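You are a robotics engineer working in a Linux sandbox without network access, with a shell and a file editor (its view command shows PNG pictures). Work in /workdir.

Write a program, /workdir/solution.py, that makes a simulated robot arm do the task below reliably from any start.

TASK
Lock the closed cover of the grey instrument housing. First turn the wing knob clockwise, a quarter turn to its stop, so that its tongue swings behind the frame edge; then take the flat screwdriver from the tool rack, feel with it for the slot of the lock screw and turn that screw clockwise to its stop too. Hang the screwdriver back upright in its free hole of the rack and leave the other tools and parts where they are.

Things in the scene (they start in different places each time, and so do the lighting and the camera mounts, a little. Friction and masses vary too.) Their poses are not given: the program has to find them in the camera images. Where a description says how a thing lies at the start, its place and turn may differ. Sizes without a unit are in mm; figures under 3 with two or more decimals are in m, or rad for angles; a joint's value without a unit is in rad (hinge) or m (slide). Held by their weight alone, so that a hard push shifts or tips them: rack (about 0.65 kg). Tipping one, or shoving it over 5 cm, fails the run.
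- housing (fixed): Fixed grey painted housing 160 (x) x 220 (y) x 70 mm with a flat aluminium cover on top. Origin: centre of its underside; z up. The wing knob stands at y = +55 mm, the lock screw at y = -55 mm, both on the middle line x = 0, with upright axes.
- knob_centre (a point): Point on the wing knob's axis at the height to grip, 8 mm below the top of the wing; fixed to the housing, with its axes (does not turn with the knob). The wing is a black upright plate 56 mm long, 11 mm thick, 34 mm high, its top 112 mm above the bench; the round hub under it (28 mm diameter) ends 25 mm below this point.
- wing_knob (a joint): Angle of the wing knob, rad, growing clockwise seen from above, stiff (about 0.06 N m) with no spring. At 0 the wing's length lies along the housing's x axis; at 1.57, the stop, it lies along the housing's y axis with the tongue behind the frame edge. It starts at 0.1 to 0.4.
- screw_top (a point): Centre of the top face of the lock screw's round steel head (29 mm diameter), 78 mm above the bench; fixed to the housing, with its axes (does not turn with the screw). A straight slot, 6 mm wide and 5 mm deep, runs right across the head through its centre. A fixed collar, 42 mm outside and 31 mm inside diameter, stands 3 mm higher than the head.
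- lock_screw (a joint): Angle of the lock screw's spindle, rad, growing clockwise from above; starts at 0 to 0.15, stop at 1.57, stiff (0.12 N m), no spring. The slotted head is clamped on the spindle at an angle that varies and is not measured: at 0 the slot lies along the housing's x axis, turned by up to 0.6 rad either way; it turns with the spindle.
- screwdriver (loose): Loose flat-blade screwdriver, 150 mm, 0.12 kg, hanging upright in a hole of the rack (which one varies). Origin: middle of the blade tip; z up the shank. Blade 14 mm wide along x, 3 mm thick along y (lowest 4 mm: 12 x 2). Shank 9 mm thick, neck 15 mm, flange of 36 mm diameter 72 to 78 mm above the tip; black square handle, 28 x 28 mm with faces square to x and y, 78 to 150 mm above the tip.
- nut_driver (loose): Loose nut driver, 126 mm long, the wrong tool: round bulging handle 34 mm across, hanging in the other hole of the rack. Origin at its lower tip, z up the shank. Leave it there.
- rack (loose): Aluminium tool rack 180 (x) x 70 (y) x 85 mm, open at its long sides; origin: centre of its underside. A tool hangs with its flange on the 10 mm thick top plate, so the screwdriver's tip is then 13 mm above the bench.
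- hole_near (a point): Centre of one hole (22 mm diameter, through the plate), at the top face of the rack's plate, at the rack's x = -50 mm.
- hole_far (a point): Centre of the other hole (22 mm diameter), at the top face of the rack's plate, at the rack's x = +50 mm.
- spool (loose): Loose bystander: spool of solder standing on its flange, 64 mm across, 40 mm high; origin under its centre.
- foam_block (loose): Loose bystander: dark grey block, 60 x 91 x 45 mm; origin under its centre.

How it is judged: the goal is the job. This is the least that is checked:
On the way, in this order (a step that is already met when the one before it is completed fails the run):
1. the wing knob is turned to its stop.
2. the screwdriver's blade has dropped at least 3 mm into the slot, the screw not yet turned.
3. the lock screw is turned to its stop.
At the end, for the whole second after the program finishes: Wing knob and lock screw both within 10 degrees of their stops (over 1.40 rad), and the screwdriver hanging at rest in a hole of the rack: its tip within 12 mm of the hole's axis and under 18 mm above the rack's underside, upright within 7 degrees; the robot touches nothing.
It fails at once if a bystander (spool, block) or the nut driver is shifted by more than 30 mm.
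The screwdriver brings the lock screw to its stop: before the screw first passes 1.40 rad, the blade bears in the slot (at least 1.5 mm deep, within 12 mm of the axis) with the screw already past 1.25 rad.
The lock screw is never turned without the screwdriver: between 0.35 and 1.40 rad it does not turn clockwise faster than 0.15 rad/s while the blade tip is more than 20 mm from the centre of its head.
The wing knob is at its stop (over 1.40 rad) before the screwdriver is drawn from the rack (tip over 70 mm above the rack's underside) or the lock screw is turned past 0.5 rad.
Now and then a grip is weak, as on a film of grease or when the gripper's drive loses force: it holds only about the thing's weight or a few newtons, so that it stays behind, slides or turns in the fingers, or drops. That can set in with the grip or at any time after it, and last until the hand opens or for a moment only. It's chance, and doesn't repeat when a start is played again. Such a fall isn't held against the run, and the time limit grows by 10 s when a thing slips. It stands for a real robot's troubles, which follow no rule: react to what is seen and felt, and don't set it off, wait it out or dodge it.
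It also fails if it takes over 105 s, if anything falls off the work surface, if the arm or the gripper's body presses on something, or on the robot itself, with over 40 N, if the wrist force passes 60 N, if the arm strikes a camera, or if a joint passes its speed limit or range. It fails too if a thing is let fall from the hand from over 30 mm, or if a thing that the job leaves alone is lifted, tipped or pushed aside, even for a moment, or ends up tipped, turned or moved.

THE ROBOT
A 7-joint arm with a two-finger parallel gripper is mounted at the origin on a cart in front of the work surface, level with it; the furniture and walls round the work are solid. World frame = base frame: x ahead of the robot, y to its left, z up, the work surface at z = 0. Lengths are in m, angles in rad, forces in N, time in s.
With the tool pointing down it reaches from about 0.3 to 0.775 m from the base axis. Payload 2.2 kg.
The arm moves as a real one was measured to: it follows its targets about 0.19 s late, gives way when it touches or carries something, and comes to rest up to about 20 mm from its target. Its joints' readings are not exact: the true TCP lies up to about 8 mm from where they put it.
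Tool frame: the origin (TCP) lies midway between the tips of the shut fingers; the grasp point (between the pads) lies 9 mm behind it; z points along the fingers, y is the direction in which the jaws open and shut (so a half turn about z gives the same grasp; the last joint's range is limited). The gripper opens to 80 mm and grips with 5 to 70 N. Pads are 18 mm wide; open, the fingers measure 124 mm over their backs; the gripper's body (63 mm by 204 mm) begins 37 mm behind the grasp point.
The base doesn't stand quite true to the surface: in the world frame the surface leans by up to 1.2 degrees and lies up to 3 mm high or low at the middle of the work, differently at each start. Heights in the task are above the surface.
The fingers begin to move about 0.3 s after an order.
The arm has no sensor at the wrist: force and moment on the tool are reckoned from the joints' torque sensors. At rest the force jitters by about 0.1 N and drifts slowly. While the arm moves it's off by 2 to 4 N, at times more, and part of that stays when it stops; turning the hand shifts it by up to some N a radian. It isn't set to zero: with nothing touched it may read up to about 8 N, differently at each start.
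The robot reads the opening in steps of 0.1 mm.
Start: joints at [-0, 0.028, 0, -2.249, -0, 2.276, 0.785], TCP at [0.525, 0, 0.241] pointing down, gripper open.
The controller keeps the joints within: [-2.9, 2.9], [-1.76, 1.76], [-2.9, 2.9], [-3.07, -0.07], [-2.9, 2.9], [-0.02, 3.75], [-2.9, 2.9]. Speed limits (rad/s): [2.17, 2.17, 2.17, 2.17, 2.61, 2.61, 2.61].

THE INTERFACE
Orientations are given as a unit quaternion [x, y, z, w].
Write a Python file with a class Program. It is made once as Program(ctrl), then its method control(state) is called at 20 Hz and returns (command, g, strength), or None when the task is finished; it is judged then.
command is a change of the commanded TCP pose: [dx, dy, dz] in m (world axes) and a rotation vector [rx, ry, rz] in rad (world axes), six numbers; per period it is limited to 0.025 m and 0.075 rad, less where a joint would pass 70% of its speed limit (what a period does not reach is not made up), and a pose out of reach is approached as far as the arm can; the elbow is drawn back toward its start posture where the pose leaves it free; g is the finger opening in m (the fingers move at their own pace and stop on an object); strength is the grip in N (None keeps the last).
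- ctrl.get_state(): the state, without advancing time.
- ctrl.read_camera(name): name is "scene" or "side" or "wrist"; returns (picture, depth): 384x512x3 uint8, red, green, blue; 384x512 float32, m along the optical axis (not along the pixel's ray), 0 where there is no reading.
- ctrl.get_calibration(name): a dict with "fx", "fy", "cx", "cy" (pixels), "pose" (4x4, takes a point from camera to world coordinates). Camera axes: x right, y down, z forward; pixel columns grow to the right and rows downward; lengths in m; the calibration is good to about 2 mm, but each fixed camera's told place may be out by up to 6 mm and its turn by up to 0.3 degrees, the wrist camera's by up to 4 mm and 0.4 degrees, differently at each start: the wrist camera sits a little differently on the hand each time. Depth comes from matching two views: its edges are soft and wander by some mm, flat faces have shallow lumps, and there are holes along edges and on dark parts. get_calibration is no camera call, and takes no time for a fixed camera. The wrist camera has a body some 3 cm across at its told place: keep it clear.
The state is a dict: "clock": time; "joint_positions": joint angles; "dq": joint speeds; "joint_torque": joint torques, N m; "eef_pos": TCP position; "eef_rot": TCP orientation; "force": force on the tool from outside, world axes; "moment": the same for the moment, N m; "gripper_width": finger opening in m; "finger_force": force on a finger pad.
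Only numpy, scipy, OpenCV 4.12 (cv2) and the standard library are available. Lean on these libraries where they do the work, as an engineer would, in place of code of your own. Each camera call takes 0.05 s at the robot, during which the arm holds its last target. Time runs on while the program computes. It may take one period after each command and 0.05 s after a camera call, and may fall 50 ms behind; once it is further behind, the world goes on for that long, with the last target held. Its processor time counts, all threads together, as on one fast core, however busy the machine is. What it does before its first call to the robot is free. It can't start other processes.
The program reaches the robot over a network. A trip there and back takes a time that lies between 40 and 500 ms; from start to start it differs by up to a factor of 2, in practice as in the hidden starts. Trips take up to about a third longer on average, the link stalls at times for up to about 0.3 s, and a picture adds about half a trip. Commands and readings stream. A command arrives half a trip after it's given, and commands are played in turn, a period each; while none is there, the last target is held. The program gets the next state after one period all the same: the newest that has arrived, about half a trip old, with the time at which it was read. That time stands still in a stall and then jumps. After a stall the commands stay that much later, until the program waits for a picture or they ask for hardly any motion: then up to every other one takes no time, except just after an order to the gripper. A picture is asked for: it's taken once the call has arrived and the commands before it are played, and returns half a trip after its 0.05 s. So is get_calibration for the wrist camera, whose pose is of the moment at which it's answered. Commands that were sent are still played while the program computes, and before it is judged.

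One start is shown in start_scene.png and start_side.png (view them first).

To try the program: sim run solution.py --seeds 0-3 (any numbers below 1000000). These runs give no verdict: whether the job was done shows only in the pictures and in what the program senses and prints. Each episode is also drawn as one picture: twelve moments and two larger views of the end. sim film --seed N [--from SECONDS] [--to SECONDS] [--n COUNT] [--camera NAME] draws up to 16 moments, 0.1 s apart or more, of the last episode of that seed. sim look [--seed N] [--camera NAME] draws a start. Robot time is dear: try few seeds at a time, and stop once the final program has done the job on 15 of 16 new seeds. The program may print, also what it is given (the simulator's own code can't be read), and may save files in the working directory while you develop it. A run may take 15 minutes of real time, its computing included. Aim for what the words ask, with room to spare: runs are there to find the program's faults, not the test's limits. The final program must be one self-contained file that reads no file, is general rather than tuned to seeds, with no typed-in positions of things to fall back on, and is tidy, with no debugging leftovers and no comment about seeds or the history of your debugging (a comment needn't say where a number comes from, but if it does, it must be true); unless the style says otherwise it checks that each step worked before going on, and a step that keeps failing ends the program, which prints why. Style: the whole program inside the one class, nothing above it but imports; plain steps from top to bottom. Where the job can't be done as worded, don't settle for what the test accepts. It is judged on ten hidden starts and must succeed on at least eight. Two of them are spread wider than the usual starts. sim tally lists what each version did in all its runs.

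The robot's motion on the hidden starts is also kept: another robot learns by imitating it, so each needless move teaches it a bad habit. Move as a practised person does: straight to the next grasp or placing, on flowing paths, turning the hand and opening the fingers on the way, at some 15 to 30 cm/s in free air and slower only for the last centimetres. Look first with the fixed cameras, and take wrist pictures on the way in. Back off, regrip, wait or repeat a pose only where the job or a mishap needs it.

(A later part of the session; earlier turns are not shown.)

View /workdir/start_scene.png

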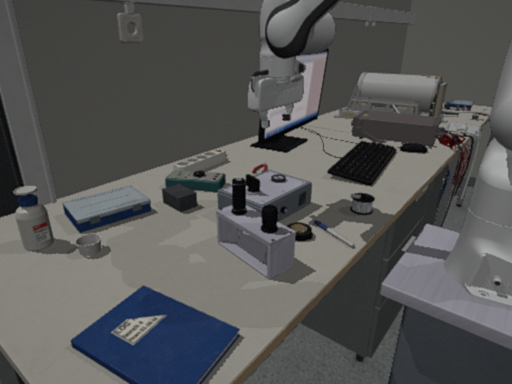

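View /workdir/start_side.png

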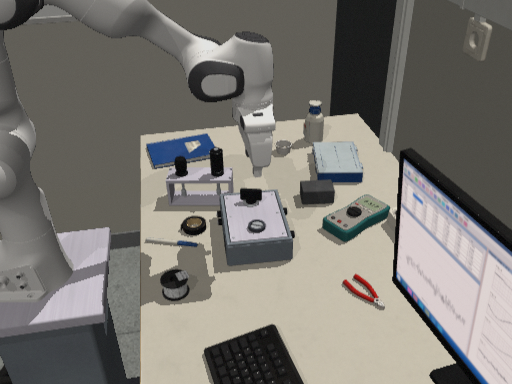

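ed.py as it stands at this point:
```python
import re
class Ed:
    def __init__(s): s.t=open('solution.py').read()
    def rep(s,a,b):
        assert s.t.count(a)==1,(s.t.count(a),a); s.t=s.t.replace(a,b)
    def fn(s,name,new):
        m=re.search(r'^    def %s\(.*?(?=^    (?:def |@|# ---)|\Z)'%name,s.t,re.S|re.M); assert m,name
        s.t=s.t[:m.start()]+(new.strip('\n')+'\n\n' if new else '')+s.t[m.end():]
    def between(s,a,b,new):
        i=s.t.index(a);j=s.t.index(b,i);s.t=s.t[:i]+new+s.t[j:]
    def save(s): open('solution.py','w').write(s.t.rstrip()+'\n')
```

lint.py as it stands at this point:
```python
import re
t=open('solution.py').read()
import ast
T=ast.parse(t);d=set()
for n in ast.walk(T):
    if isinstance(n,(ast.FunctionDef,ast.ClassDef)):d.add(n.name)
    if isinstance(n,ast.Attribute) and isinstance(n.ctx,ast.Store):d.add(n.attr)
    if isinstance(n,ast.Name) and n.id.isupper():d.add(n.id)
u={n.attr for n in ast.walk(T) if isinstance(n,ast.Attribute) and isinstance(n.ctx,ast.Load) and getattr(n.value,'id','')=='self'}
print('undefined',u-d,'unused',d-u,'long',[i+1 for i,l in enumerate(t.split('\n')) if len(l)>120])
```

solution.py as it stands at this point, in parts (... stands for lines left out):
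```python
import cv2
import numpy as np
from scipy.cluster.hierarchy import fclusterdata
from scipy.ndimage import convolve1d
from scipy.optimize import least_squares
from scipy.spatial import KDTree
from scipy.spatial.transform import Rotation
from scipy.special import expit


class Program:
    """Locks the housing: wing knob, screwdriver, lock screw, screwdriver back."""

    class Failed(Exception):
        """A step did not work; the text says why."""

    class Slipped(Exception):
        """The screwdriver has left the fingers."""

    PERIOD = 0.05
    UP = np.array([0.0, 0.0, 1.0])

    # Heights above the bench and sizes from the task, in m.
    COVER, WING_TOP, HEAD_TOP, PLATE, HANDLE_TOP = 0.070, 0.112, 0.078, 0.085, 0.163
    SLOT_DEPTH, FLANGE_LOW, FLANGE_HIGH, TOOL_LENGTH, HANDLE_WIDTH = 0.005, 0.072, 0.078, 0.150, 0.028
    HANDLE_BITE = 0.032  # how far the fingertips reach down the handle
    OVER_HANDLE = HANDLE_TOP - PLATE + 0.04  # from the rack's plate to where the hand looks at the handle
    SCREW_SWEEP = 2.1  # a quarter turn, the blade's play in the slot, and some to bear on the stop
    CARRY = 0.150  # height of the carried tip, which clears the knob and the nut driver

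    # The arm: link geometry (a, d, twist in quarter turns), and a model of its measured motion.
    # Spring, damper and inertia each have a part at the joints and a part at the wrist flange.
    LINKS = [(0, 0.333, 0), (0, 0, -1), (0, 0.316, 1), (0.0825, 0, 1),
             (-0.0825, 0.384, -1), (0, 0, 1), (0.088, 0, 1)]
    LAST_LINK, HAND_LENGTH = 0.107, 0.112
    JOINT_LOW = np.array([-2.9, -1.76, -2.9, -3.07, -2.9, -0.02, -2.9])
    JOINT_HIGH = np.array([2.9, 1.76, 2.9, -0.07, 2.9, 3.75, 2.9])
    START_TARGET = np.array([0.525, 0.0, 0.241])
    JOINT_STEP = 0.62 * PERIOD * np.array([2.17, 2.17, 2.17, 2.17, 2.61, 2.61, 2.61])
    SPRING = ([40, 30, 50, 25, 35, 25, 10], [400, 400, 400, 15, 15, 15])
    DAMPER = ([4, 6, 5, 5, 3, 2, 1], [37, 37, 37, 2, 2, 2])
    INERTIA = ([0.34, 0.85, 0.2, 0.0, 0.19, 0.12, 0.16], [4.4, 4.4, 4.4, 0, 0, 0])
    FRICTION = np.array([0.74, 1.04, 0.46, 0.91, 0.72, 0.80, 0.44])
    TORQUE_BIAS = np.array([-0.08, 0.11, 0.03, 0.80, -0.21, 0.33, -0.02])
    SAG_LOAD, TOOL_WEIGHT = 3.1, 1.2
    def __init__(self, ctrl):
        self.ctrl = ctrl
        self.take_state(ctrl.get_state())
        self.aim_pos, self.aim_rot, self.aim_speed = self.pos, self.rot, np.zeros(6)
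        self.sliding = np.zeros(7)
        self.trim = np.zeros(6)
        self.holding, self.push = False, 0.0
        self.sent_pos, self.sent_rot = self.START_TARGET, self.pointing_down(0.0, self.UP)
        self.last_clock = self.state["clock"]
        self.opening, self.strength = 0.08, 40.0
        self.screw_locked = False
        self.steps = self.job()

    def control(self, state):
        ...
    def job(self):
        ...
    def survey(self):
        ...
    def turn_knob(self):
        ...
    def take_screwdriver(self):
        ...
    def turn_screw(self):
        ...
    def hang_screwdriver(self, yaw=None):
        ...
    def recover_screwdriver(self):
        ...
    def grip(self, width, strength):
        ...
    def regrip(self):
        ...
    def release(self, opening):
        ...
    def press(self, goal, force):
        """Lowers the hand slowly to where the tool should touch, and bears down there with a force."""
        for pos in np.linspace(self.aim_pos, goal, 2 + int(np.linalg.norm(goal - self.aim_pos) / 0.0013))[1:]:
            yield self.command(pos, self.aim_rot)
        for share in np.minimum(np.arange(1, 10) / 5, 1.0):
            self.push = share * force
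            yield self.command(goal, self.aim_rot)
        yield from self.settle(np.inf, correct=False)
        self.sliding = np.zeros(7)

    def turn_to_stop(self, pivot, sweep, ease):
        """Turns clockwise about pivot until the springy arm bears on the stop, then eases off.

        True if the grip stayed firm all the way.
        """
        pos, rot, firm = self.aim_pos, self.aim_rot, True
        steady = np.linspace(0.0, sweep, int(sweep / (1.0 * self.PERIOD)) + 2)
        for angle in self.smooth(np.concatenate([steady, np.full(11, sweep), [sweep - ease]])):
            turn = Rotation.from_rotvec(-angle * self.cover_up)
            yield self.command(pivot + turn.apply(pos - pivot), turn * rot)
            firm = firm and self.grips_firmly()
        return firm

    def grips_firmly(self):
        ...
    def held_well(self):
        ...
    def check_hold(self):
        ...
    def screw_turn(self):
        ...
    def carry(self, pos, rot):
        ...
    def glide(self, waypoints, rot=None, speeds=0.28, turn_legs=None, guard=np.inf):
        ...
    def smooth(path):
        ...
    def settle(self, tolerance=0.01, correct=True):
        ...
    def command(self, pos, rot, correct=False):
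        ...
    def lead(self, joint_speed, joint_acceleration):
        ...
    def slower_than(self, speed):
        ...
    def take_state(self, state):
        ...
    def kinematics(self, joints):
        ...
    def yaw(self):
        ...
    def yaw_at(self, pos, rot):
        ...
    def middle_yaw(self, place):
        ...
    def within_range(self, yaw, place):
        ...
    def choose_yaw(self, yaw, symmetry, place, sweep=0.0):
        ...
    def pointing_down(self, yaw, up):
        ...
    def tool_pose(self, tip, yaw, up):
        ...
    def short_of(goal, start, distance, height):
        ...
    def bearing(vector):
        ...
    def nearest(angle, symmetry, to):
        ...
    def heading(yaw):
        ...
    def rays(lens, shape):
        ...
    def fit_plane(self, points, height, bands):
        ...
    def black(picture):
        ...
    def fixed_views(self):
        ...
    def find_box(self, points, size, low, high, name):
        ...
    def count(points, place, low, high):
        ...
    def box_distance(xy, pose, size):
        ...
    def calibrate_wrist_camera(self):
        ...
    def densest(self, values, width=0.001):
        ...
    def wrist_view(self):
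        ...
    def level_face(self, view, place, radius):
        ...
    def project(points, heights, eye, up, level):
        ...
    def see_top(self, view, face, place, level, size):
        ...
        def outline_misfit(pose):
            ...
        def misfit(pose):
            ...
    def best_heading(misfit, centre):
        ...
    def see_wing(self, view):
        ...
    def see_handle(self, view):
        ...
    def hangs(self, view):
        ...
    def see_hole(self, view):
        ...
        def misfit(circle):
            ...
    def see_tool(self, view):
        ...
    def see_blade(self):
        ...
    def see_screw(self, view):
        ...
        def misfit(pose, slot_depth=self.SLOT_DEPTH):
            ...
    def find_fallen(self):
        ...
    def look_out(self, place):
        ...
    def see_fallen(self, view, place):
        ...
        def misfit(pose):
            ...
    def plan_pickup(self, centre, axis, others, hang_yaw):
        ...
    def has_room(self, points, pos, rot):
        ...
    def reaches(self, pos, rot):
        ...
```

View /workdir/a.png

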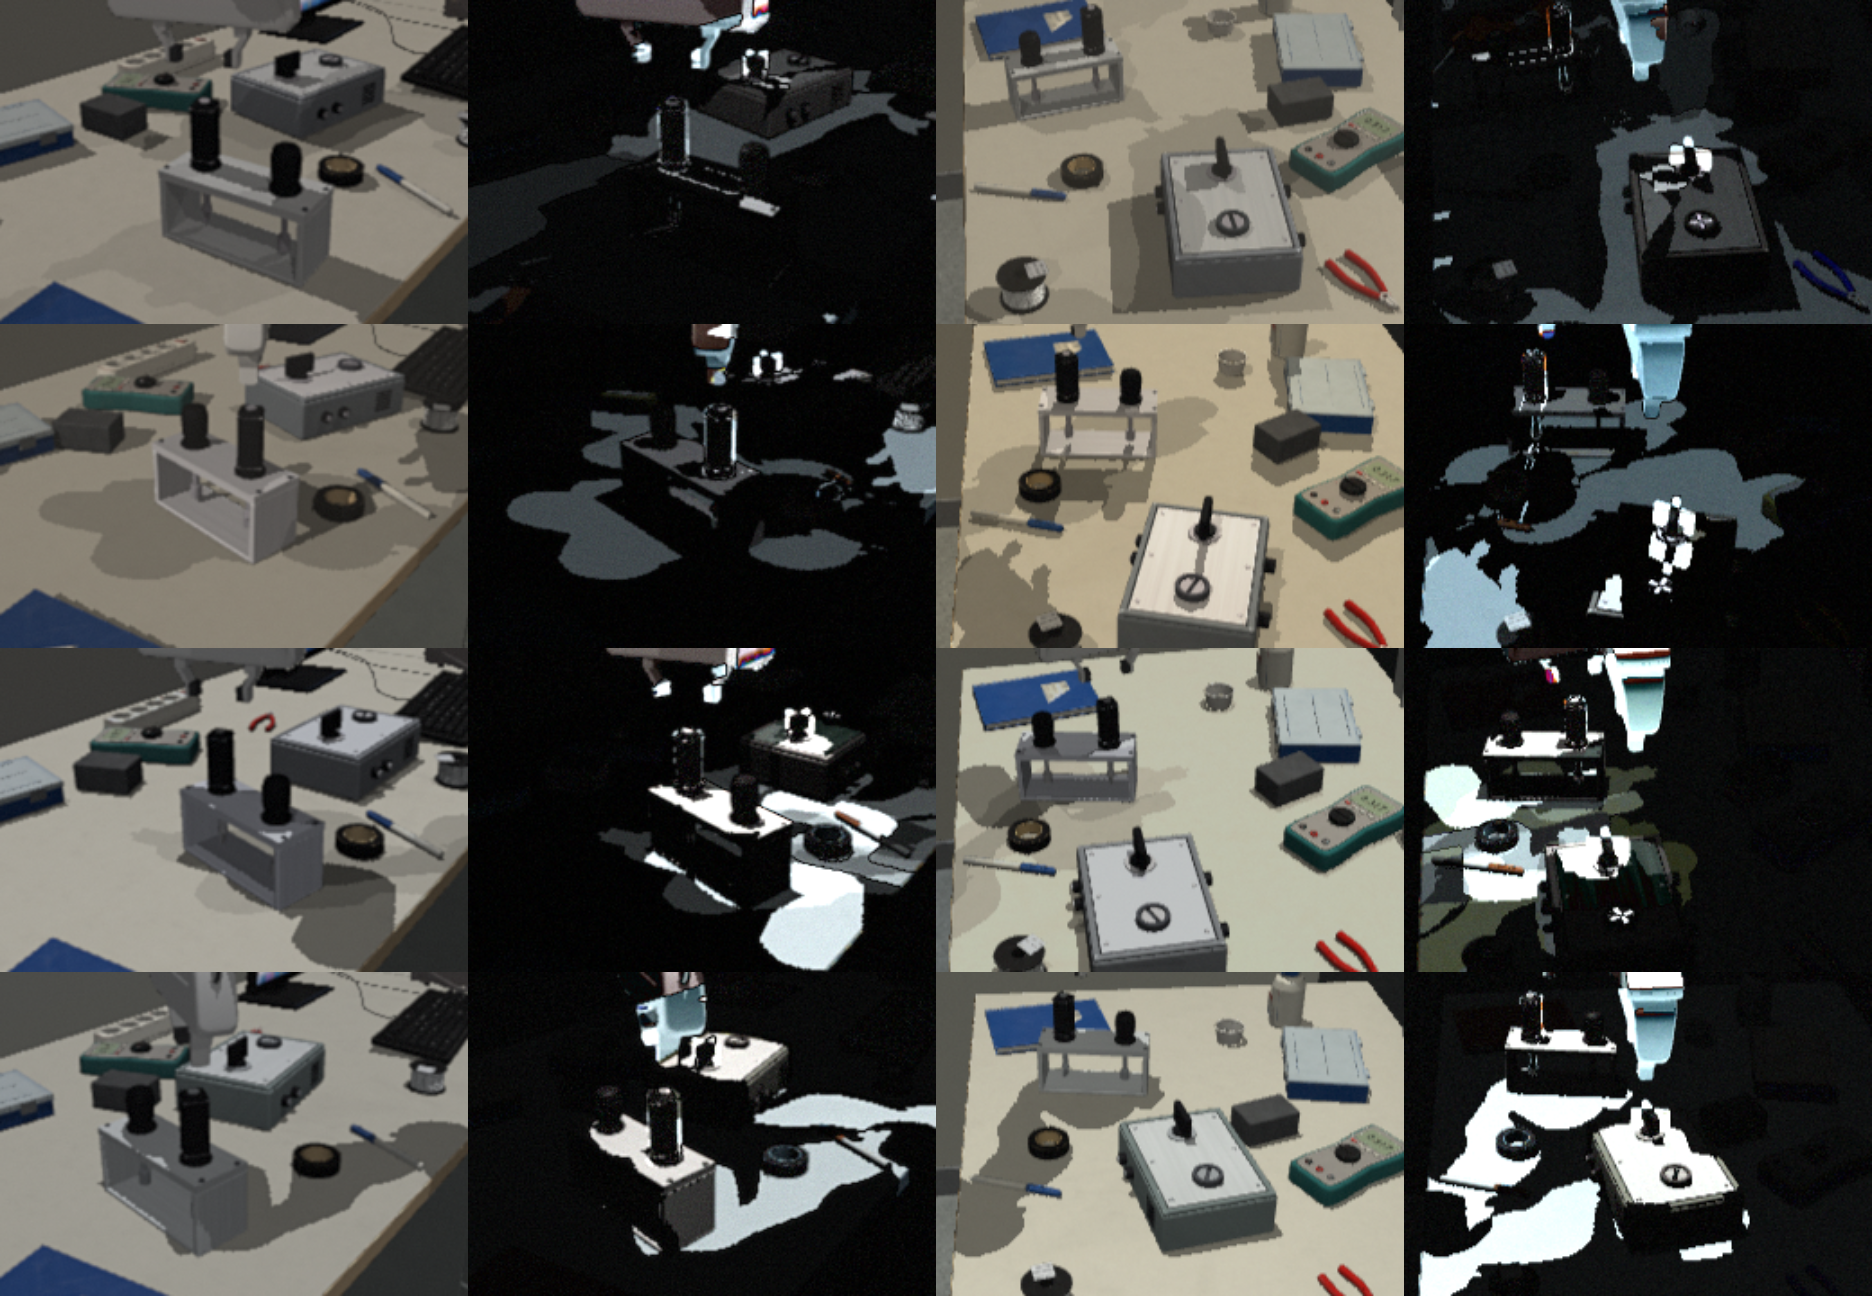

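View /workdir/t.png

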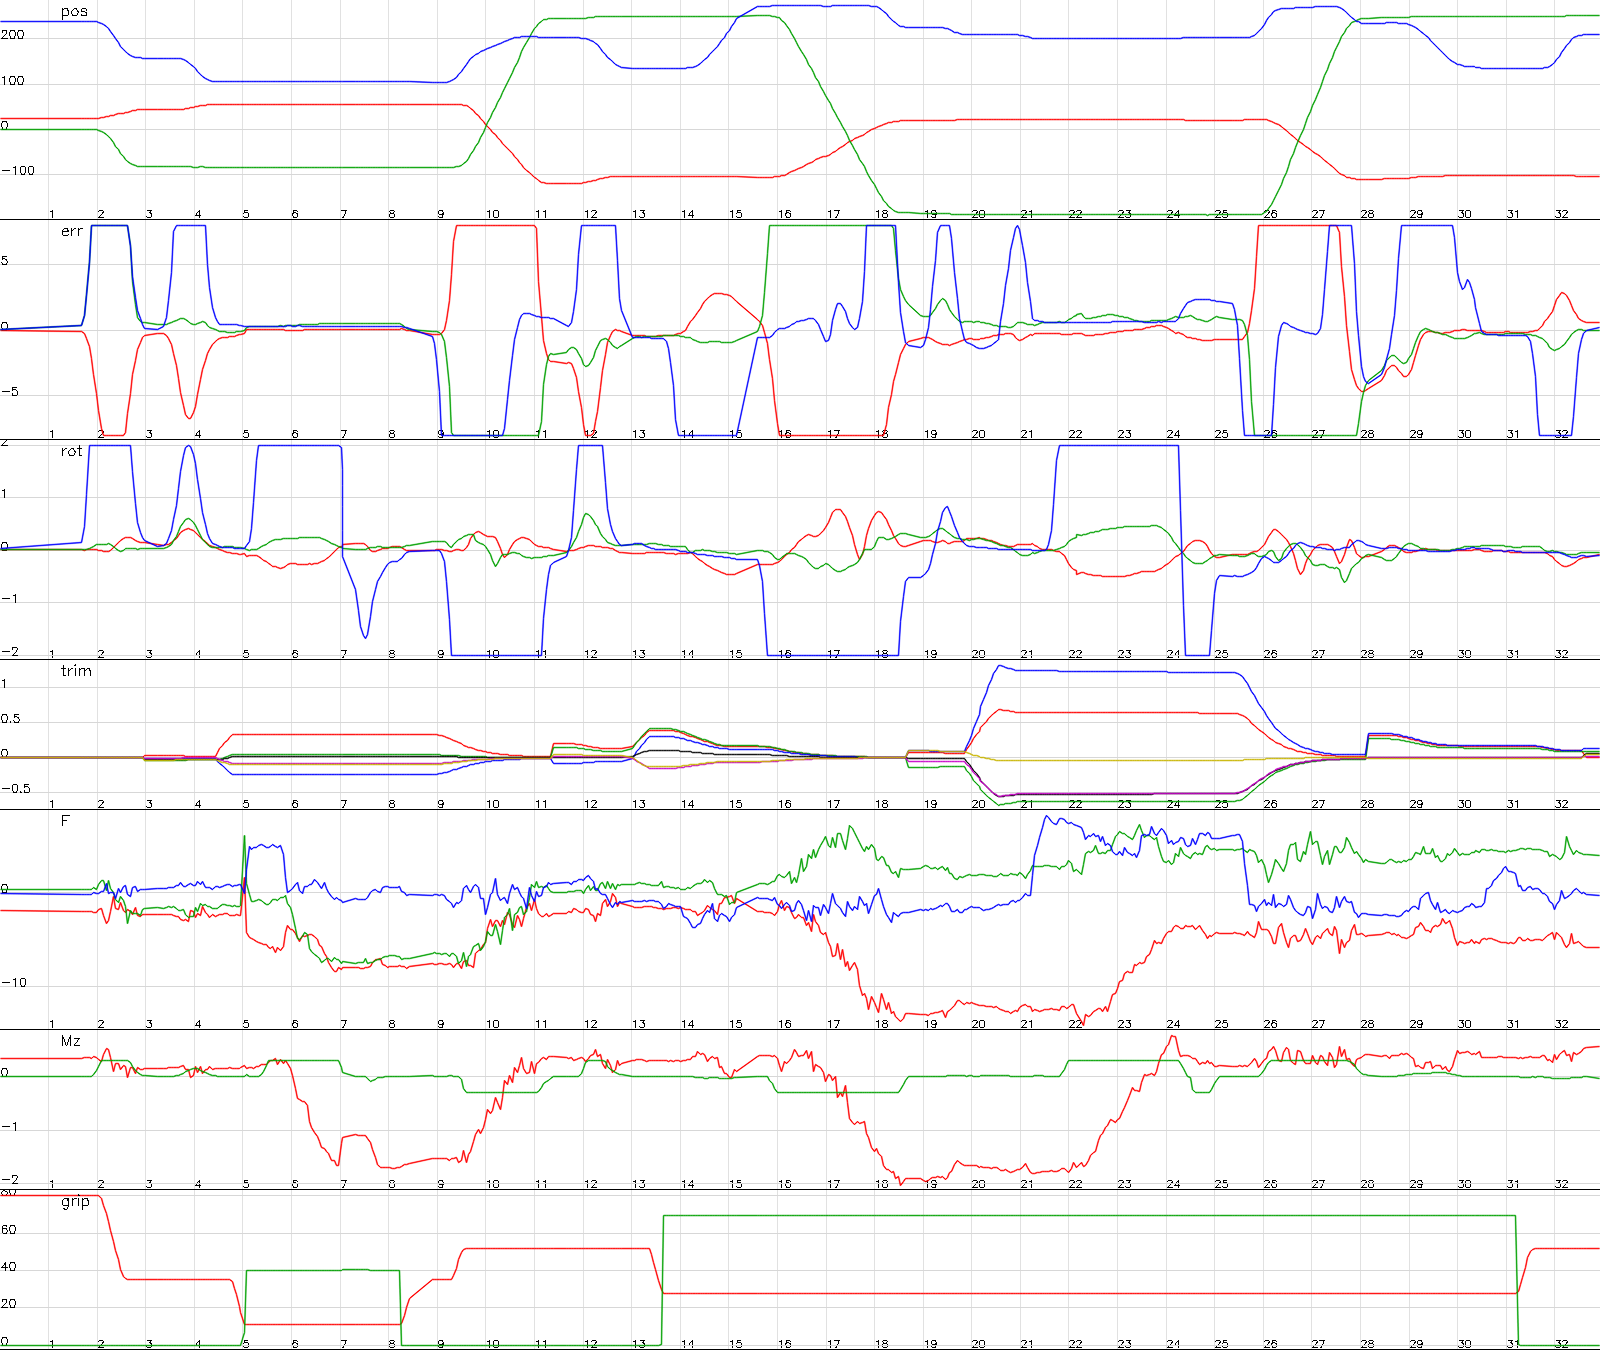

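```bash
cd /workdir; python3 - <<'E'
import pickle,numpy as np
from scipy.spatial.transform import Rotation as Ro
for s in range(14,27):
    L,V=pickle.load(open('data/s%d.pkl'%s,'rb'));w=V[2][2];up=w['plate_up']
    T=np.array([l['eef_pos']+Ro.from_quat(l['eef_rot']).apply([0,0,.11]) for l in L if l['ph'].endswith('take_screwdriver/glide') and l['finger_force']>60 and l['clock']<19])
    D=T-T[0];h=D@up;c=np.linalg.norm(np.cross(D,up),axis=1);m=(h>.035)&(h<.075)
    if m.any():print(s,round(c[m].max()*1e3,1),end=' | ')
from ed import Ed
e=Ed()
e.rep("int(sweep / (1.0 * self.PERIOD))","int(sweep / (self.TURN_RATE * self.PERIOD))")
e.rep("    CARRY =","    TURN_RATE = 1.0  # rad/s, for knob and screw\n    CARRY =")
e.rep("SCREW_SWEEP = 2.1  # a quarter","SCREW_SWEEP = 2.1  # rad: a quarter")
e.rep("0.150, 0.028\n","0.150, 0.028\n\n")
e.rep("        self.sliding = np.zeros(7)\n        self.trim = np.zeros(6)\n","        self.sliding = np.zeros(7)  # which way each joint works against its friction, -1 to 1\n        self.trim = np.zeros(6)  # correction for what the arm's model misses\n")
e.rep('''screwdriver back."""''','''screwdriver back.

    The steps are generators that yield one command a period; job() lists them in order.
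    """''')
e.save()
E
python3 lint.py; sed -n '444,$p' solution.py
```

```bash
cd /workdir; sim run solution.py --seeds 1000-1007 | sed 's/(forces smoothed.*limit)//'
```

```text
14 1.9 | 15 2.0 | 16 2.1 | 17 2.2 | 18 2.3 | 19 2.5 | 20 2.3 | 22 2.5 | 23 2.6 | 24 2.3 | 25 2.1 | undefined set() unused {'Program', 'control', '__init__', 'misfit', 'outline_misfit'} long []
        torque = (damper @ joint_speed + inertia @ joint_acceleration + 0.95 * self.FRICTION * self.sliding
                  - self.TORQUE_BIAS + load * flange[2])
        return self.jacobian @ np.linalg.solve(spring, torque)

    def slower_than(self, speed):
        twist = self.jacobian @ self.state["dq"]
        return max(np.linalg.norm(twist[:3]), 0.2 * np.linalg.norm(twist[3:])) < speed

    # ------------------------------------------------------------------ geometry

    def take_state(self, state):
        self.state = state
        self.pos = np.array(state["eef_pos"])
        self.rot = Rotation.from_quat(state["eef_rot"])
        _, _, self.jacobian = self.kinematics(state["joint_positions"])

    def kinematics(self, joints):
        """The hand's position, orientation and Jacobian."""
        twists = [link[2] * np.pi / 2 for link in self.LINKS]
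        turns = Rotation.from_euler("XZ", np.c_[twists, joints]).as_matrix()
        frame, origin, axes, origins = np.eye(3), np.zeros(3), [], []
        for (a, d, _), turn in zip(self.LINKS, turns):
            origin = origin + a * frame[:, 0]
            frame = frame @ turn
            origin = origin + d * frame[:, 2]
            axes.append(frame[:, 2])
            origins.append(origin)
        pos = origin + (self.LAST_LINK + self.HAND_LENGTH) * frame[:, 2]
        rot = Rotation.from_matrix(frame) * Rotation.from_euler("z", -np.pi / 4)
        return pos, rot, np.hstack([np.cross(axes, pos - origins), axes]).T

    def yaw(self):
        return self.yaw_at(self.pos, self.rot)

    def yaw_at(self, pos, rot):
        """The heading of a hand pose, within half a turn of the middle of the last joint's range."""
        yaw = self.bearing(rot.apply([0.0, 1.0, 0.0])) + np.pi / 2
        return self.nearest(yaw, 2 * np.pi, self.middle_yaw(pos))

    def middle_yaw(self, place):
        """The hand's heading over a place when the last joint is in the middle of its range."""
        return self.bearing(place) + np.pi / 4

    def within_range(self, yaw, place):
        return np.clip(yaw, self.middle_yaw(place) - 2.55, self.middle_yaw(place) + 2.55)

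    def choose_yaw(self, yaw, symmetry, place, sweep=0.0):
        """The nearest equivalent heading that leaves the last joint room for a clockwise sweep."""
        middle = self.middle_yaw(place)
        options = yaw + symmetry * np.arange(-8, 9)
        options = options[(options - sweep > middle - 2.8) & (options < middle + 2.8)]
        return options[np.argmin(np.abs(options - self.yaw()))]

    def pointing_down(self, yaw, up):
        return Rotation.from_rotvec(np.cross(self.UP, up)) * Rotation.from_euler("xz", [np.pi, yaw])

    def tool_pose(self, tip, yaw, up):
        """The hand pose that holds the screwdriver upright with its tip at a place."""
        rot = self.pointing_down(yaw, up) * Rotation.from_euler("yx", [-self.lean, self.skew])
        return tip - rot.apply(self.tip), rot

    @staticmethod
    def short_of(goal, start, distance, height):
        """The point at a height that lies some distance before the goal on the way from start."""
        back = (start - goal)[:2]
        return np.append(goal[:2] + back * min(1.0, distance / (np.linalg.norm(back) + 1e-9)), height)

    @staticmethod
    def bearing(vector):
        return np.arctan2(vector[1], vector[0])

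    @staticmethod
    def nearest(angle, symmetry, to):
        return angle + symmetry * np.round((to - angle) / symmetry)

    @staticmethod
    def heading(yaw):
        return np.array([np.cos(yaw), np.sin(yaw), 0.0])

    # -------------------------------------------------------------- fixed cameras

    @staticmethod
    def rays(lens, shape):
        rows, columns = np.indices(shape)
        return np.dstack([(columns - lens["cx"]) / lens["fx"], (rows - lens["cy"]) / lens["fy"], np.ones(shape)])

    def fit_plane(self, points, height, bands):
        """Coefficients of z = a x + b y + c for the level face near a height."""
        plane = np.array([0.0, 0.0, height])
        terms = np.c_[points[:, :2], np.ones(len(points))]
        for band in bands:
            near = np.abs(points[:, 2] - terms @ plane) < band
            if near.sum() < 100:
                raise self.Failed(f"no level face is seen at a height of {height:.3f} m")
            plane = np.linalg.lstsq(terms[near], points[near, 2], rcond=None)[0]
        return plane

    @staticmethod
    def black(picture):
        grey = cv2.cvtColor(picture, cv2.COLOR_RGB2GRAY)
        return grey < 0.3 * np.percentile(grey[::4, ::4], 80)

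    def fixed_views(self):
        """Both fixed cameras' points within reach, with z as the height above the bench, and which are black."""
        clouds, blacks = [], []
        for name in ("side", "scene"):
            picture, depth = self.ctrl.read_camera(name)
            lens = self.ctrl.get_calibration(name)
            points = (self.rays(lens, depth.shape) * depth[..., None]) @ lens["pose"][:3, :3].T + lens["pose"][:3, 3]
            x, y, z = np.moveaxis(points, 2, 0)
            keep = (depth > 0) & (x > 0.2) & (x * x + y * y < 0.88 ** 2) & (z > -0.05) & (z < 0.2)
            points = points[keep]
            plane = self.fit_plane(points[::4], 0.0, (0.025, 0.012, 0.006, 0.004))
            points[:, 2] -= points[:, :2] @ plane[:2] + plane[2]
            clouds.append(points)
            blacks.append(self.black(picture)[keep])
        return np.vstack(clouds), np.concatenate(blacks)

    def find_box(self, points, size, low, high, name):
        """Centre and heading of the free-standing rectangle whose top lies between two heights."""
        cell, corner = 0.005, points[:, :2].min(axis=0)
        index = np.round((points[:, :2] - corner) / cell).astype(int)
        top = np.full(index.max(axis=0) + 1, -1.0)
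        np.maximum.at(top, tuple(index.T), points[:, 2])
        raised = ((top > low) & (top < high)).astype(np.float32)
        votes = raised - ((top > -1.0) & (top < low - 0.02) | (top > high))
        grid = cell * (np.indices((71, 71)).reshape(2, -1).T - 35)
        best = (0.2 * size[0] * size[1] / cell ** 2, None, None)
        for yaw in np.radians(np.arange(-90, 90, 3)):
            outside = self.box_distance(grid, (0.0, 0.0, yaw), size).reshape(71, 71)
            inside = np.clip(0.5 - outside / cell, 0.0, 1.0)
            rim = (outside < 0.025) - inside
            score = cv2.filter2D(votes, -1, inside) - cv2.filter2D(raised, -1, rim)
            if score.max() > best[0]:
                best = (score.max(), np.unravel_index(score.argmax(), score.shape), yaw)
        if best[1] is None:
            raise self.Failed(f"the {name} is not seen")
        return np.append(corner + cell * np.array(best[1]), 0.0), best[2]

    @staticmethod
    def count(points, place, low, high):
        near = np.linalg.norm(points[:, :2] - place[:2], axis=1) < 0.035
        return np.sum(near & (points[:, 2] > low) & (points[:, 2] < high))

    @staticmethod
    def box_distance(xy, pose, size):
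        """How far points lie outside a rectangle at pose (x, y, heading); negative inside."""
        cos, sin = np.cos(pose[2]), np.sin(pose[2])
        x, y = xy[:, 0] - pose[0], xy[:, 1] - pose[1]
        return np.maximum(np.abs(cos * x + sin * y) - size[0] / 2, np.abs(cos * y - sin * x) - size[1] / 2)

    # --------------------------------------------------------------- wrist camera

    def calibrate_wrist_camera(self):
        """Corrects the camera's told place on the hand by where it sees the open fingers' pads."""
        _, depth = self.ctrl.read_camera("wrist")
        self.lens = self.ctrl.get_calibration("wrist")
        self.wrist_rays = self.rays(self.lens, depth.shape)
        self.mount_rot = self.rot.inv() * Rotation.from_matrix(self.lens["pose"][:3, :3])
        self.mount_pos = self.rot.inv().apply(self.lens["pose"][:3, 3] - self.pos)
        points = self.mount_rot.apply((self.wrist_rays * depth[..., None])[(depth > 0) & (depth < 0.15)])
        for _ in range(2):
            x, y, z = (points + self.mount_pos).T
            pads = (z > -0.016) & (z < -0.006) & (np.abs(y) < 0.052)
            front = self.densest(x[pads])
            behind = x < front - 0.002
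            middle = (self.densest(y[pads & behind & (y > 0)]) + self.densest(y[pads & behind & (y < 0)])) / 2
            shoulder = self.densest(z[behind & (np.abs(y) < 0.047) & (z < -0.012)])
            self.mount_pos -= np.clip([front - 0.0088, middle, shoulder + 0.0185], -0.005, 0.005)

    def densest(self, values, width=0.001):
        """The value round which most of the values gather."""
        if len(values) < 20:
            raise self.Failed("the wrist camera does not see what should be in front of it")
        values = np.sort(values)
        crowd = np.searchsorted(values, values + width) - np.searchsorted(values, values - width)
        return np.median(values[np.abs(values - values[crowd.argmax()]) < width])

    def wrist_view(self):
        """A wrist picture: its points in the world, the camera's place, and which points are black."""
        picture, self.depth = self.ctrl.read_camera("wrist")
        self.take_state(self.ctrl.get_state())
        self.check_hold()
        eye = self.pos + self.rot.apply(self.mount_pos)
        seen = self.depth > 0
        points = (self.wrist_rays[seen] * self.depth[seen, None]) @ (self.rot * self.mount_rot).as_matrix().T + eye
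        return points, eye, self.black(picture)[seen]

    def level_face(self, view, place, radius):
        """The face round a place: the points near it, their heights above it, and its normal."""
        points = view[0][np.hypot(*(view[0][:, :2] - place[:2]).T) < radius]
        level = self.densest(points[np.abs(points[:, 2] - place[2]) < 0.02, 2][::5], 0.002)
        plane = self.fit_plane(points[::3], level, (0.004, 0.002, 0.0012))
        normal = np.append(-plane[:2], 1.0)
        return points, points[:, 2] - points[:, :2] @ plane[:2] - plane[2], normal / np.linalg.norm(normal)

    @staticmethod
    def project(points, heights, eye, up, level):
        """Slides points along their lines of sight to a height above their face."""
        sight = points - eye
        return points + sight * ((level - heights) / (sight @ up))[:, None]

    def see_top(self, view, face, place, level, size):
        """Centre and heading of the top of the upright block that stands about level above a face."""
        points, heights, up = face
        near = np.hypot(*(points[:, :2] - place[:2]).T) < 0.045
        level = self.densest(heights[near & (np.abs(heights - level) < 0.008)])
        centre = np.median(points[near & (np.abs(heights - level) < 0.002)], axis=0)
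        flat = self.project(points, heights, view[1], up, level)
        use = (np.hypot(*(flat - centre)[:, :2].T) < size[0] / 2 + 0.014) & (heights < level + 0.004)
        stride = 1 + use.sum() // 3000
        xy, on_top = flat[use, :2][::stride], heights[use][::stride] > level - 0.003
        below = near & (heights < level - 0.005) & (heights > level - 0.028)
        walls = (points[below] + np.outer(level - heights[below], up))[::stride, :2]

        def outline_misfit(pose):
            return expit(-self.box_distance(xy, pose, size) / 0.0008) - on_top

        def misfit(pose):
            return np.append(outline_misfit(pose), np.tanh(self.box_distance(walls, pose, size) / 0.002) * 2.0)

        guess = self.best_heading(outline_misfit, centre)
        pose = least_squares(outline_misfit, guess, x_scale=(0.001, 0.001, 0.05), max_nfev=10).x
        pose = least_squares(misfit, pose, x_scale=(0.001, 0.001, 0.05), max_nfev=15).x
        return np.append(pose[:2], centre[2]), pose[2]

    @staticmethod
    def best_heading(misfit, centre):
        poses = ([*centre[:2], yaw] for yaw in np.arange(0, np.pi, 0.13))
        return min(poses, key=lambda pose: np.abs(misfit(pose)).sum())

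    def see_wing(self, view):
        rise = self.WING_TOP - self.COVER
        face = self.level_face(view, self.knob - rise * self.UP, 0.09)
        return self.see_top(view, face, self.knob, rise, (0.056, 0.011))

    def see_handle(self, view):
        face = self.level_face(view, self.hole, 0.15)
        self.plate_up = face[2]
        return self.see_top(view, face, self.hole, self.HANDLE_TOP - self.PLATE, [self.HANDLE_WIDTH] * 2)

    def hangs(self, view):
        """Whether the handle's top stands over the hole, as high as when the flange rests on the plate."""
        try:
            handle, _ = self.see_handle(view)
        except self.Failed:
            return False
        offset = handle - self.hole - (self.HANDLE_TOP - self.PLATE) * self.plate_up
        return np.linalg.norm(offset[:2]) < 0.01 and abs(offset[2]) < 0.005

    def see_hole(self, view):
        """Fits a circle to where the camera looks through the rack's plate."""
        points, heights, self.plate_up = self.level_face(view, self.hole, 0.15)
        flat = self.project(points, heights, view[1], self.plate_up, 0.0)
        use = (np.hypot(*(flat - self.hole)[:, :2].T) < 0.024) & (heights < 0.002)
        xy, through = flat[use, :2], heights[use] < -0.003
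        if through.sum() < 60:
            raise self.Failed("the rack's free hole is not seen")

        def misfit(circle):
            return expit((circle[2] - np.hypot(*(xy - circle[:2]).T)) / 0.0008) - through

        circle = least_squares(misfit, [*xy[through].mean(axis=0), 0.011], x_scale=0.001, max_nfev=15).x
        self.hole = np.append(circle[:2], flat[use, 2].mean())

    def see_tool(self, view):
        """Measures the held screwdriver in the hand's frame, by its handle's face, flange and shank.

        Its lean is toward the camera, its skew toward one finger.
        """
        points = self.rot.inv().apply(view[0] - self.pos)
        points = points[(np.abs(points[:, 1]) < 0.02) & (points[:, 2] > -0.042)]
        middle = np.abs(points[:, 1]) < 0.009
        for band in (0.01, 0.003, 0.0015, 0.0008):
            out, _, along = Rotation.from_euler("y", -self.lean).apply(points).T
            handle = middle & (np.abs(out) < 0.04) & (along < 0.07)
            if handle.sum() < 300:
                raise self.Failed("the screwdriver is not seen between the fingers")
            top = np.percentile(along[handle], 3)
            face = handle & (along > top + 0.01) & (along < top + 0.06)
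            face &= np.abs(out - np.median(out[face])) < band
            self.lean += np.arctan(np.polyfit(along[face], out[face], 1)[0])
        upright = Rotation.from_euler("y", -self.lean)
        (out, side, along), eye = upright.apply(points).T, upright.apply(self.mount_pos)
        axis = np.median(out[face]) - self.HANDLE_WIDTH / 2

        flange = top + self.TOOL_LENGTH - self.FLANGE_HIGH
        rim = middle & (out > axis + 0.0153) & (out < axis + 0.0175) & (np.abs(along - flange) < 0.012)
        if rim.sum() >= 20:
            flange = self.densest(along[rim])
        shank = (along > flange + 0.04) & (along < flange + 0.064) & (np.abs(out - axis) < 0.009)
        sides = eye[1] + (side[shank] - eye[1]) * (eye[0] - axis) / (eye[0] - out[shank])
        aside = np.median(sides) if len(sides) > 50 else 0.0
        self.skew = (aside - np.clip(aside, -0.0015, 0.0015)) / (flange + 0.06)
        self.tip = upright.inv().apply([axis, aside + 0.026 * self.skew, flange + self.FLANGE_HIGH])

    def see_blade(self):
        """Tells by the width of its outline whether the blade points at the camera or lies across."""
        points = self.mount_rot.apply((self.wrist_rays * self.depth[..., None]).reshape(-1, 3)) + self.mount_pos
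        blade = (np.linalg.norm(points - self.tip, axis=1) < 0.025).reshape(self.depth.shape)
        widths = blade.sum(axis=1) * np.linalg.norm(self.tip - self.mount_pos) / self.lens["fx"]
        if np.count_nonzero(widths) < 6:
            raise self.Failed("the screwdriver's blade is not seen")
        self.blade_yaw = 0.0 if np.median(widths[widths > 0][1:5]) < 0.006 else np.pi / 2

    def see_screw(self, view):
        """Fits collar, head and slot to the relief of the cover."""
        rise = self.HEAD_TOP - self.COVER
        points, heights, self.cover_up = self.level_face(view, self.screw - rise * self.UP, 0.12)
        flat = self.project(points, heights, view[1], self.cover_up, rise)
        centre = self.screw
        for radius in (0.045, 0.03, 0.025):
            near = np.hypot(*(flat - centre)[:, :2].T) < radius
            raised = near & (heights > 0.004) & (heights < 0.014)
            if raised.sum() < 200:
                raise self.Failed("the lock screw is not seen")
            centre = flat[raised].mean(axis=0)
        use = near & (heights > -0.003) & (heights < 0.014)
        xy, relief = flat[use, :2], heights[use]

        def misfit(pose, slot_depth=self.SLOT_DEPTH):
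            radius = np.hypot(*(xy - pose[:2]).T)
            collar, head = expit((0.021 - radius) / 0.0006), expit((0.0155 - radius) / 0.0006)
            slot = expit(-self.box_distance(xy, pose, (0.031, 0.006)) / 0.0006)
            return ((rise + 0.003) * collar - 0.003 * head - slot_depth * slot - relief) / 0.001

        ring = least_squares(lambda xy: misfit([*xy, 0.0], 0.0), centre[:2], x_scale=0.001, loss="soft_l1", max_nfev=12)
        guess = self.best_heading(misfit, ring.x)
        pose = least_squares(misfit, guess, x_scale=(0.001, 0.001, 0.05), loss="soft_l1", max_nfev=15).x
        self.screw, self.slot_yaw = np.append(pose[:2], centre[2]), pose[2]

    # ------------------------------------------------------- a fallen screwdriver

    def find_fallen(self):
        """Where the most black lies that was not there at the start."""
        points, black = self.fixed_views()
        off_wing = np.hypot(*(points - self.knob)[:, :2].T) > 0.03
        points = points[black & off_wing & (points[:, 2] > 0.01) & (points[:, 2] < 0.135)]
        points = points[KDTree(self.first_points).query(points)[0] > 0.008]
        if len(points) < 20:
            raise self.Failed("the fallen screwdriver is not seen")
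        return points[KDTree(points).query_ball_point(points, 0.03, return_length=True).argmax()]

    def look_out(self, place):
        """A point high over a place, or a little short of it where something tall stands near."""
        tall = self.first_points[self.first_points[:, 2] > 0.18, :2]
        for short in (0.0, 0.03, 0.06, 0.09):
            point = self.short_of(place, self.pos, short, 0.24)
            if np.hypot(*point[:2]) < 0.76 and np.sum(np.linalg.norm(tall - point[:2], axis=1) < 0.14) < 15:
                return point
        raise self.Failed("the screwdriver has fallen out of reach")

    def see_fallen(self, view, place):
        """The lying handle's centre, the direction to the tip, and the points of everything else."""
        points, eye, black = view
        raised = points[:, 2] > self.hole[2] - self.PLATE + 0.012
        near = black & raised & (np.linalg.norm(points - place, axis=1) < 0.075)
        if near.sum() < 200:
            raise self.Failed("the wrist camera does not find the fallen screwdriver")
        handle = points[near][::1 + near.sum() // 1200]
        blobs = fclusterdata(handle, 0.005, criterion="distance")
        handle = handle[blobs == np.bincount(blobs, np.linalg.norm(handle - place, axis=1) < 0.03).argmax()]
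        half = np.array([self.TOOL_LENGTH - self.FLANGE_LOW, self.HANDLE_WIDTH, self.HANDLE_WIDTH]) / 2

        def misfit(pose):
            local = Rotation.from_euler("xyz", pose[3:]).inv().apply(handle - pose[:3])
            return (np.abs(local) - half).max(axis=1) / 0.002

        centre = np.median(handle, axis=0) - 0.012 * self.UP
        fits = [least_squares(misfit, [*centre, 0.0, 0.0, yaw], x_scale=np.repeat([0.002, 0.1], 3),
                              loss="cauchy", max_nfev=25) for yaw in np.arange(6) * np.pi / 6]
        fit = min(fits, key=lambda fit: fit.cost)
        axis = Rotation.from_euler("xyz", fit.x[3:]).apply([1.0, 0.0, 0.0])
        centre = fit.x[:3] + axis * np.percentile((handle[np.abs(fit.fun) < 1.5] - fit.x[:3]) @ axis, [2, 98]).mean()

        along, radius = (points - centre) @ axis, np.linalg.norm(np.cross(points - centre, axis), axis=1)
        slender = (radius < 0.008) * 2.0 - (radius < 0.014)
        if np.sum(slender * np.sign(along) * (np.abs(np.abs(along) - 0.075) < 0.025)) < 0:
            axis, along = -axis, -along
        tool = (radius < 0.024) & (along > -0.048) & (along < 0.12)
        return centre, axis, points[~tool & (np.linalg.norm(points - eye, axis=1) > 0.17)]

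    def plan_pickup(self, centre, axis, others, hang_yaw):
        """A free grasp of the lying handle, the hand leaning along it so that it can be hung upright."""
        yaw = self.nearest(self.bearing(axis), 2 * np.pi, self.middle_yaw(centre))
        off_rack = self.first_points[np.hypot(*(self.first_points - self.hole)[:, :2].T) > 0.05]
        for lean, shift in zip(np.radians([45, 55, 65, 75, 85]), (-0.01, -0.008, 0.0, 0.01, 0.014)):
            self.lean, self.skew = lean, 0.0
            self.tip = (0.111 - shift) * np.array([np.sin(lean), 0.0, np.cos(lean)]) - 0.009 * self.UP
            rot = self.pointing_down(self.within_range(yaw, centre), self.UP)
            rot = rot * Rotation.from_euler("y", np.arccos(-axis[2]) - lean)
            grasp = centre + shift * axis + 0.003 * self.UP + rot.apply([0.0, 0.0, 0.009])
            hanging = self.tool_pose(self.hole - self.FLANGE_LOW * self.UP, hang_yaw, self.UP)
            if (all(self.has_room(others, grasp + lift * self.UP, rot) for lift in (0.0, 0.04, 0.08))
                    and self.has_room(off_rack, *hanging) and self.reaches(grasp, rot)):
                return grasp, rot
        raise self.Failed("there is no room to pick up the fallen screwdriver")

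    def has_room(self, points, pos, rot):
        """Whether fingers, gripper body, wrist and camera stay clear of the points."""
        local = rot.inv().apply(points[::3] - pos)
        x, y, z = np.abs(local[:, 0]), np.abs(local[:, 1]), local[:, 2]
        fingers = (x < 0.012) & (y < self.opening / 2 + np.minimum(0.014 - 0.4 * z, 0.03)) & (z < -0.008)
        body = (x < 0.034) & (y < 0.105) & (z < -0.044)
        wrist = (np.hypot(x, y) < 0.055) & (z < -0.11)
        camera = np.linalg.norm(local - self.mount_pos, axis=1) < 0.03
        return np.sum((fingers | body | wrist | camera) & (z > -0.3)) < 12

    def reaches(self, pos, rot):
        """Whether the arm gets to a pose with its joints in range and its elbow still bent."""
        joints = np.array(self.state["joint_positions"])
        joints[6] -= self.yaw_at(pos, rot) - self.yaw()
        for _ in range(40):
            now_pos, now_rot, jacobian = self.kinematics(joints)
            error = np.append(pos - now_pos, (rot * now_rot.inv()).as_rotvec())
            step = np.linalg.pinv(jacobian) @ error
            joints += step / max(1.0, np.abs(step).max() / 0.1)
        in_range = np.all((joints > self.JOINT_LOW + 0.08) & (joints < self.JOINT_HIGH - 0.08))
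        return in_range and joints[3] < -0.8 and np.linalg.norm(error) < 0.001
```

```text
seed 1000: ran (36.41 s, 0.6 s of it while the program computed)
  peaks : {'wrist_N': 8.97, 'joint_speed': 0.63}
  printed:
    The wing knob is seen 0.3 degrees from its stop.
    The lock screw is seen turned by 86 degrees.
    Done: the knob and the screw are at their stops, the screwdriver hangs in the rack.
seed 1001: ran (31.88 s, 0.57 s of it while the program computed)
  peaks : {'wrist_N': 6.59, 'joint_speed': 0.43}
  printed:
    The wing knob is seen 0.3 degrees from its stop.
    The lock screw is seen turned by 91 degrees.
    Done: the knob and the screw are at their stops, the screwdriver hangs in the rack.
seed 1002: ran (32.03 s, 0.61 s of it while the program computed)
  peaks : {'wrist_N': 6.98, 'joint_speed': 0.38}
  printed:
    The wing knob is seen 0.1 degrees from its stop.
    The lock screw is seen turned by 91 degrees.
    Done: the knob and the screw are at their stops, the screwdriver hangs in the rack.
seed 1003: ran (36.72 s, 0.87 s of it while the program computed)
  peaks : {'wrist_N': 9.41, 'joint_speed': 0.38}
  printed:
    The wing knob is seen 0.1 degrees from its stop.
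    The lock screw is seen turned by 83 degrees.
    Done: the knob and the screw are at their stops, the screwdriver hangs in the rack.
seed 1004: ran (33.25 s, 0.53 s of it while the program computed)
  peaks : {'wrist_N': 9.49, 'joint_speed': 0.58}
  printed:
    The wing knob is seen 0.0 degrees from its stop.
    The lock screw is seen turned by 83 degrees.
    Done: the knob and the screw are at their stops, the screwdriver hangs in the rack.
seed 1005: ran (35.36 s, 0.97 s of it while the program computed)
  peaks : {'wrist_N': 10.28, 'joint_speed': 0.62}
  printed:
    The wing knob is seen 0.1 degrees from its stop.
    The lock screw is seen turned by 84 degrees.
    Done: the knob and the screw are at their stops, the screwdriver hangs in the rack.
seed 1006: ran (35.88 s, 0.99 s of it while the program computed)
  peaks : {'wrist_N': 5.64, 'joint_speed': 0.58}
  printed:
    The wing knob is seen 0.3 degrees from its stop.
    The lock screw is seen turned by 89 degrees.
    Done: the knob and the screw are at their stops, the screwdriver hangs in the rack.
seed 1007: ran (35.11 s, 0.61 s of it while the program computed)
  peaks : {'wrist_N': 8.33, 'joint_speed': 0.59}
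  printed:
    The wing knob is seen 0.2 degrees from its stop.
    The lock screw is seen turned by 87 degrees.
    Done: the knob and the screw are at their stops, the screwdriver hangs in the rack.
seed 1000 drawn, picture: /workdir/pics/film_66_1000.png
seed 1001 drawn, picture: /workdir/pics/film_66_1001.png
seed 1002 drawn, picture: /workdir/pics/film_66_1002.png
seed 1003 drawn, picture: /workdir/pics/film_66_1003.png
seed 1004 drawn, picture: /workdir/pics/film_66_1004.png
seed 1005 drawn, picture: /workdir/pics/film_66_1005.png
seed 1006 drawn, picture: /workdir/pics/film_66_1006.png
seed 1007 drawn, picture: /workdir/pics/film_66_1007.png
8 run
```

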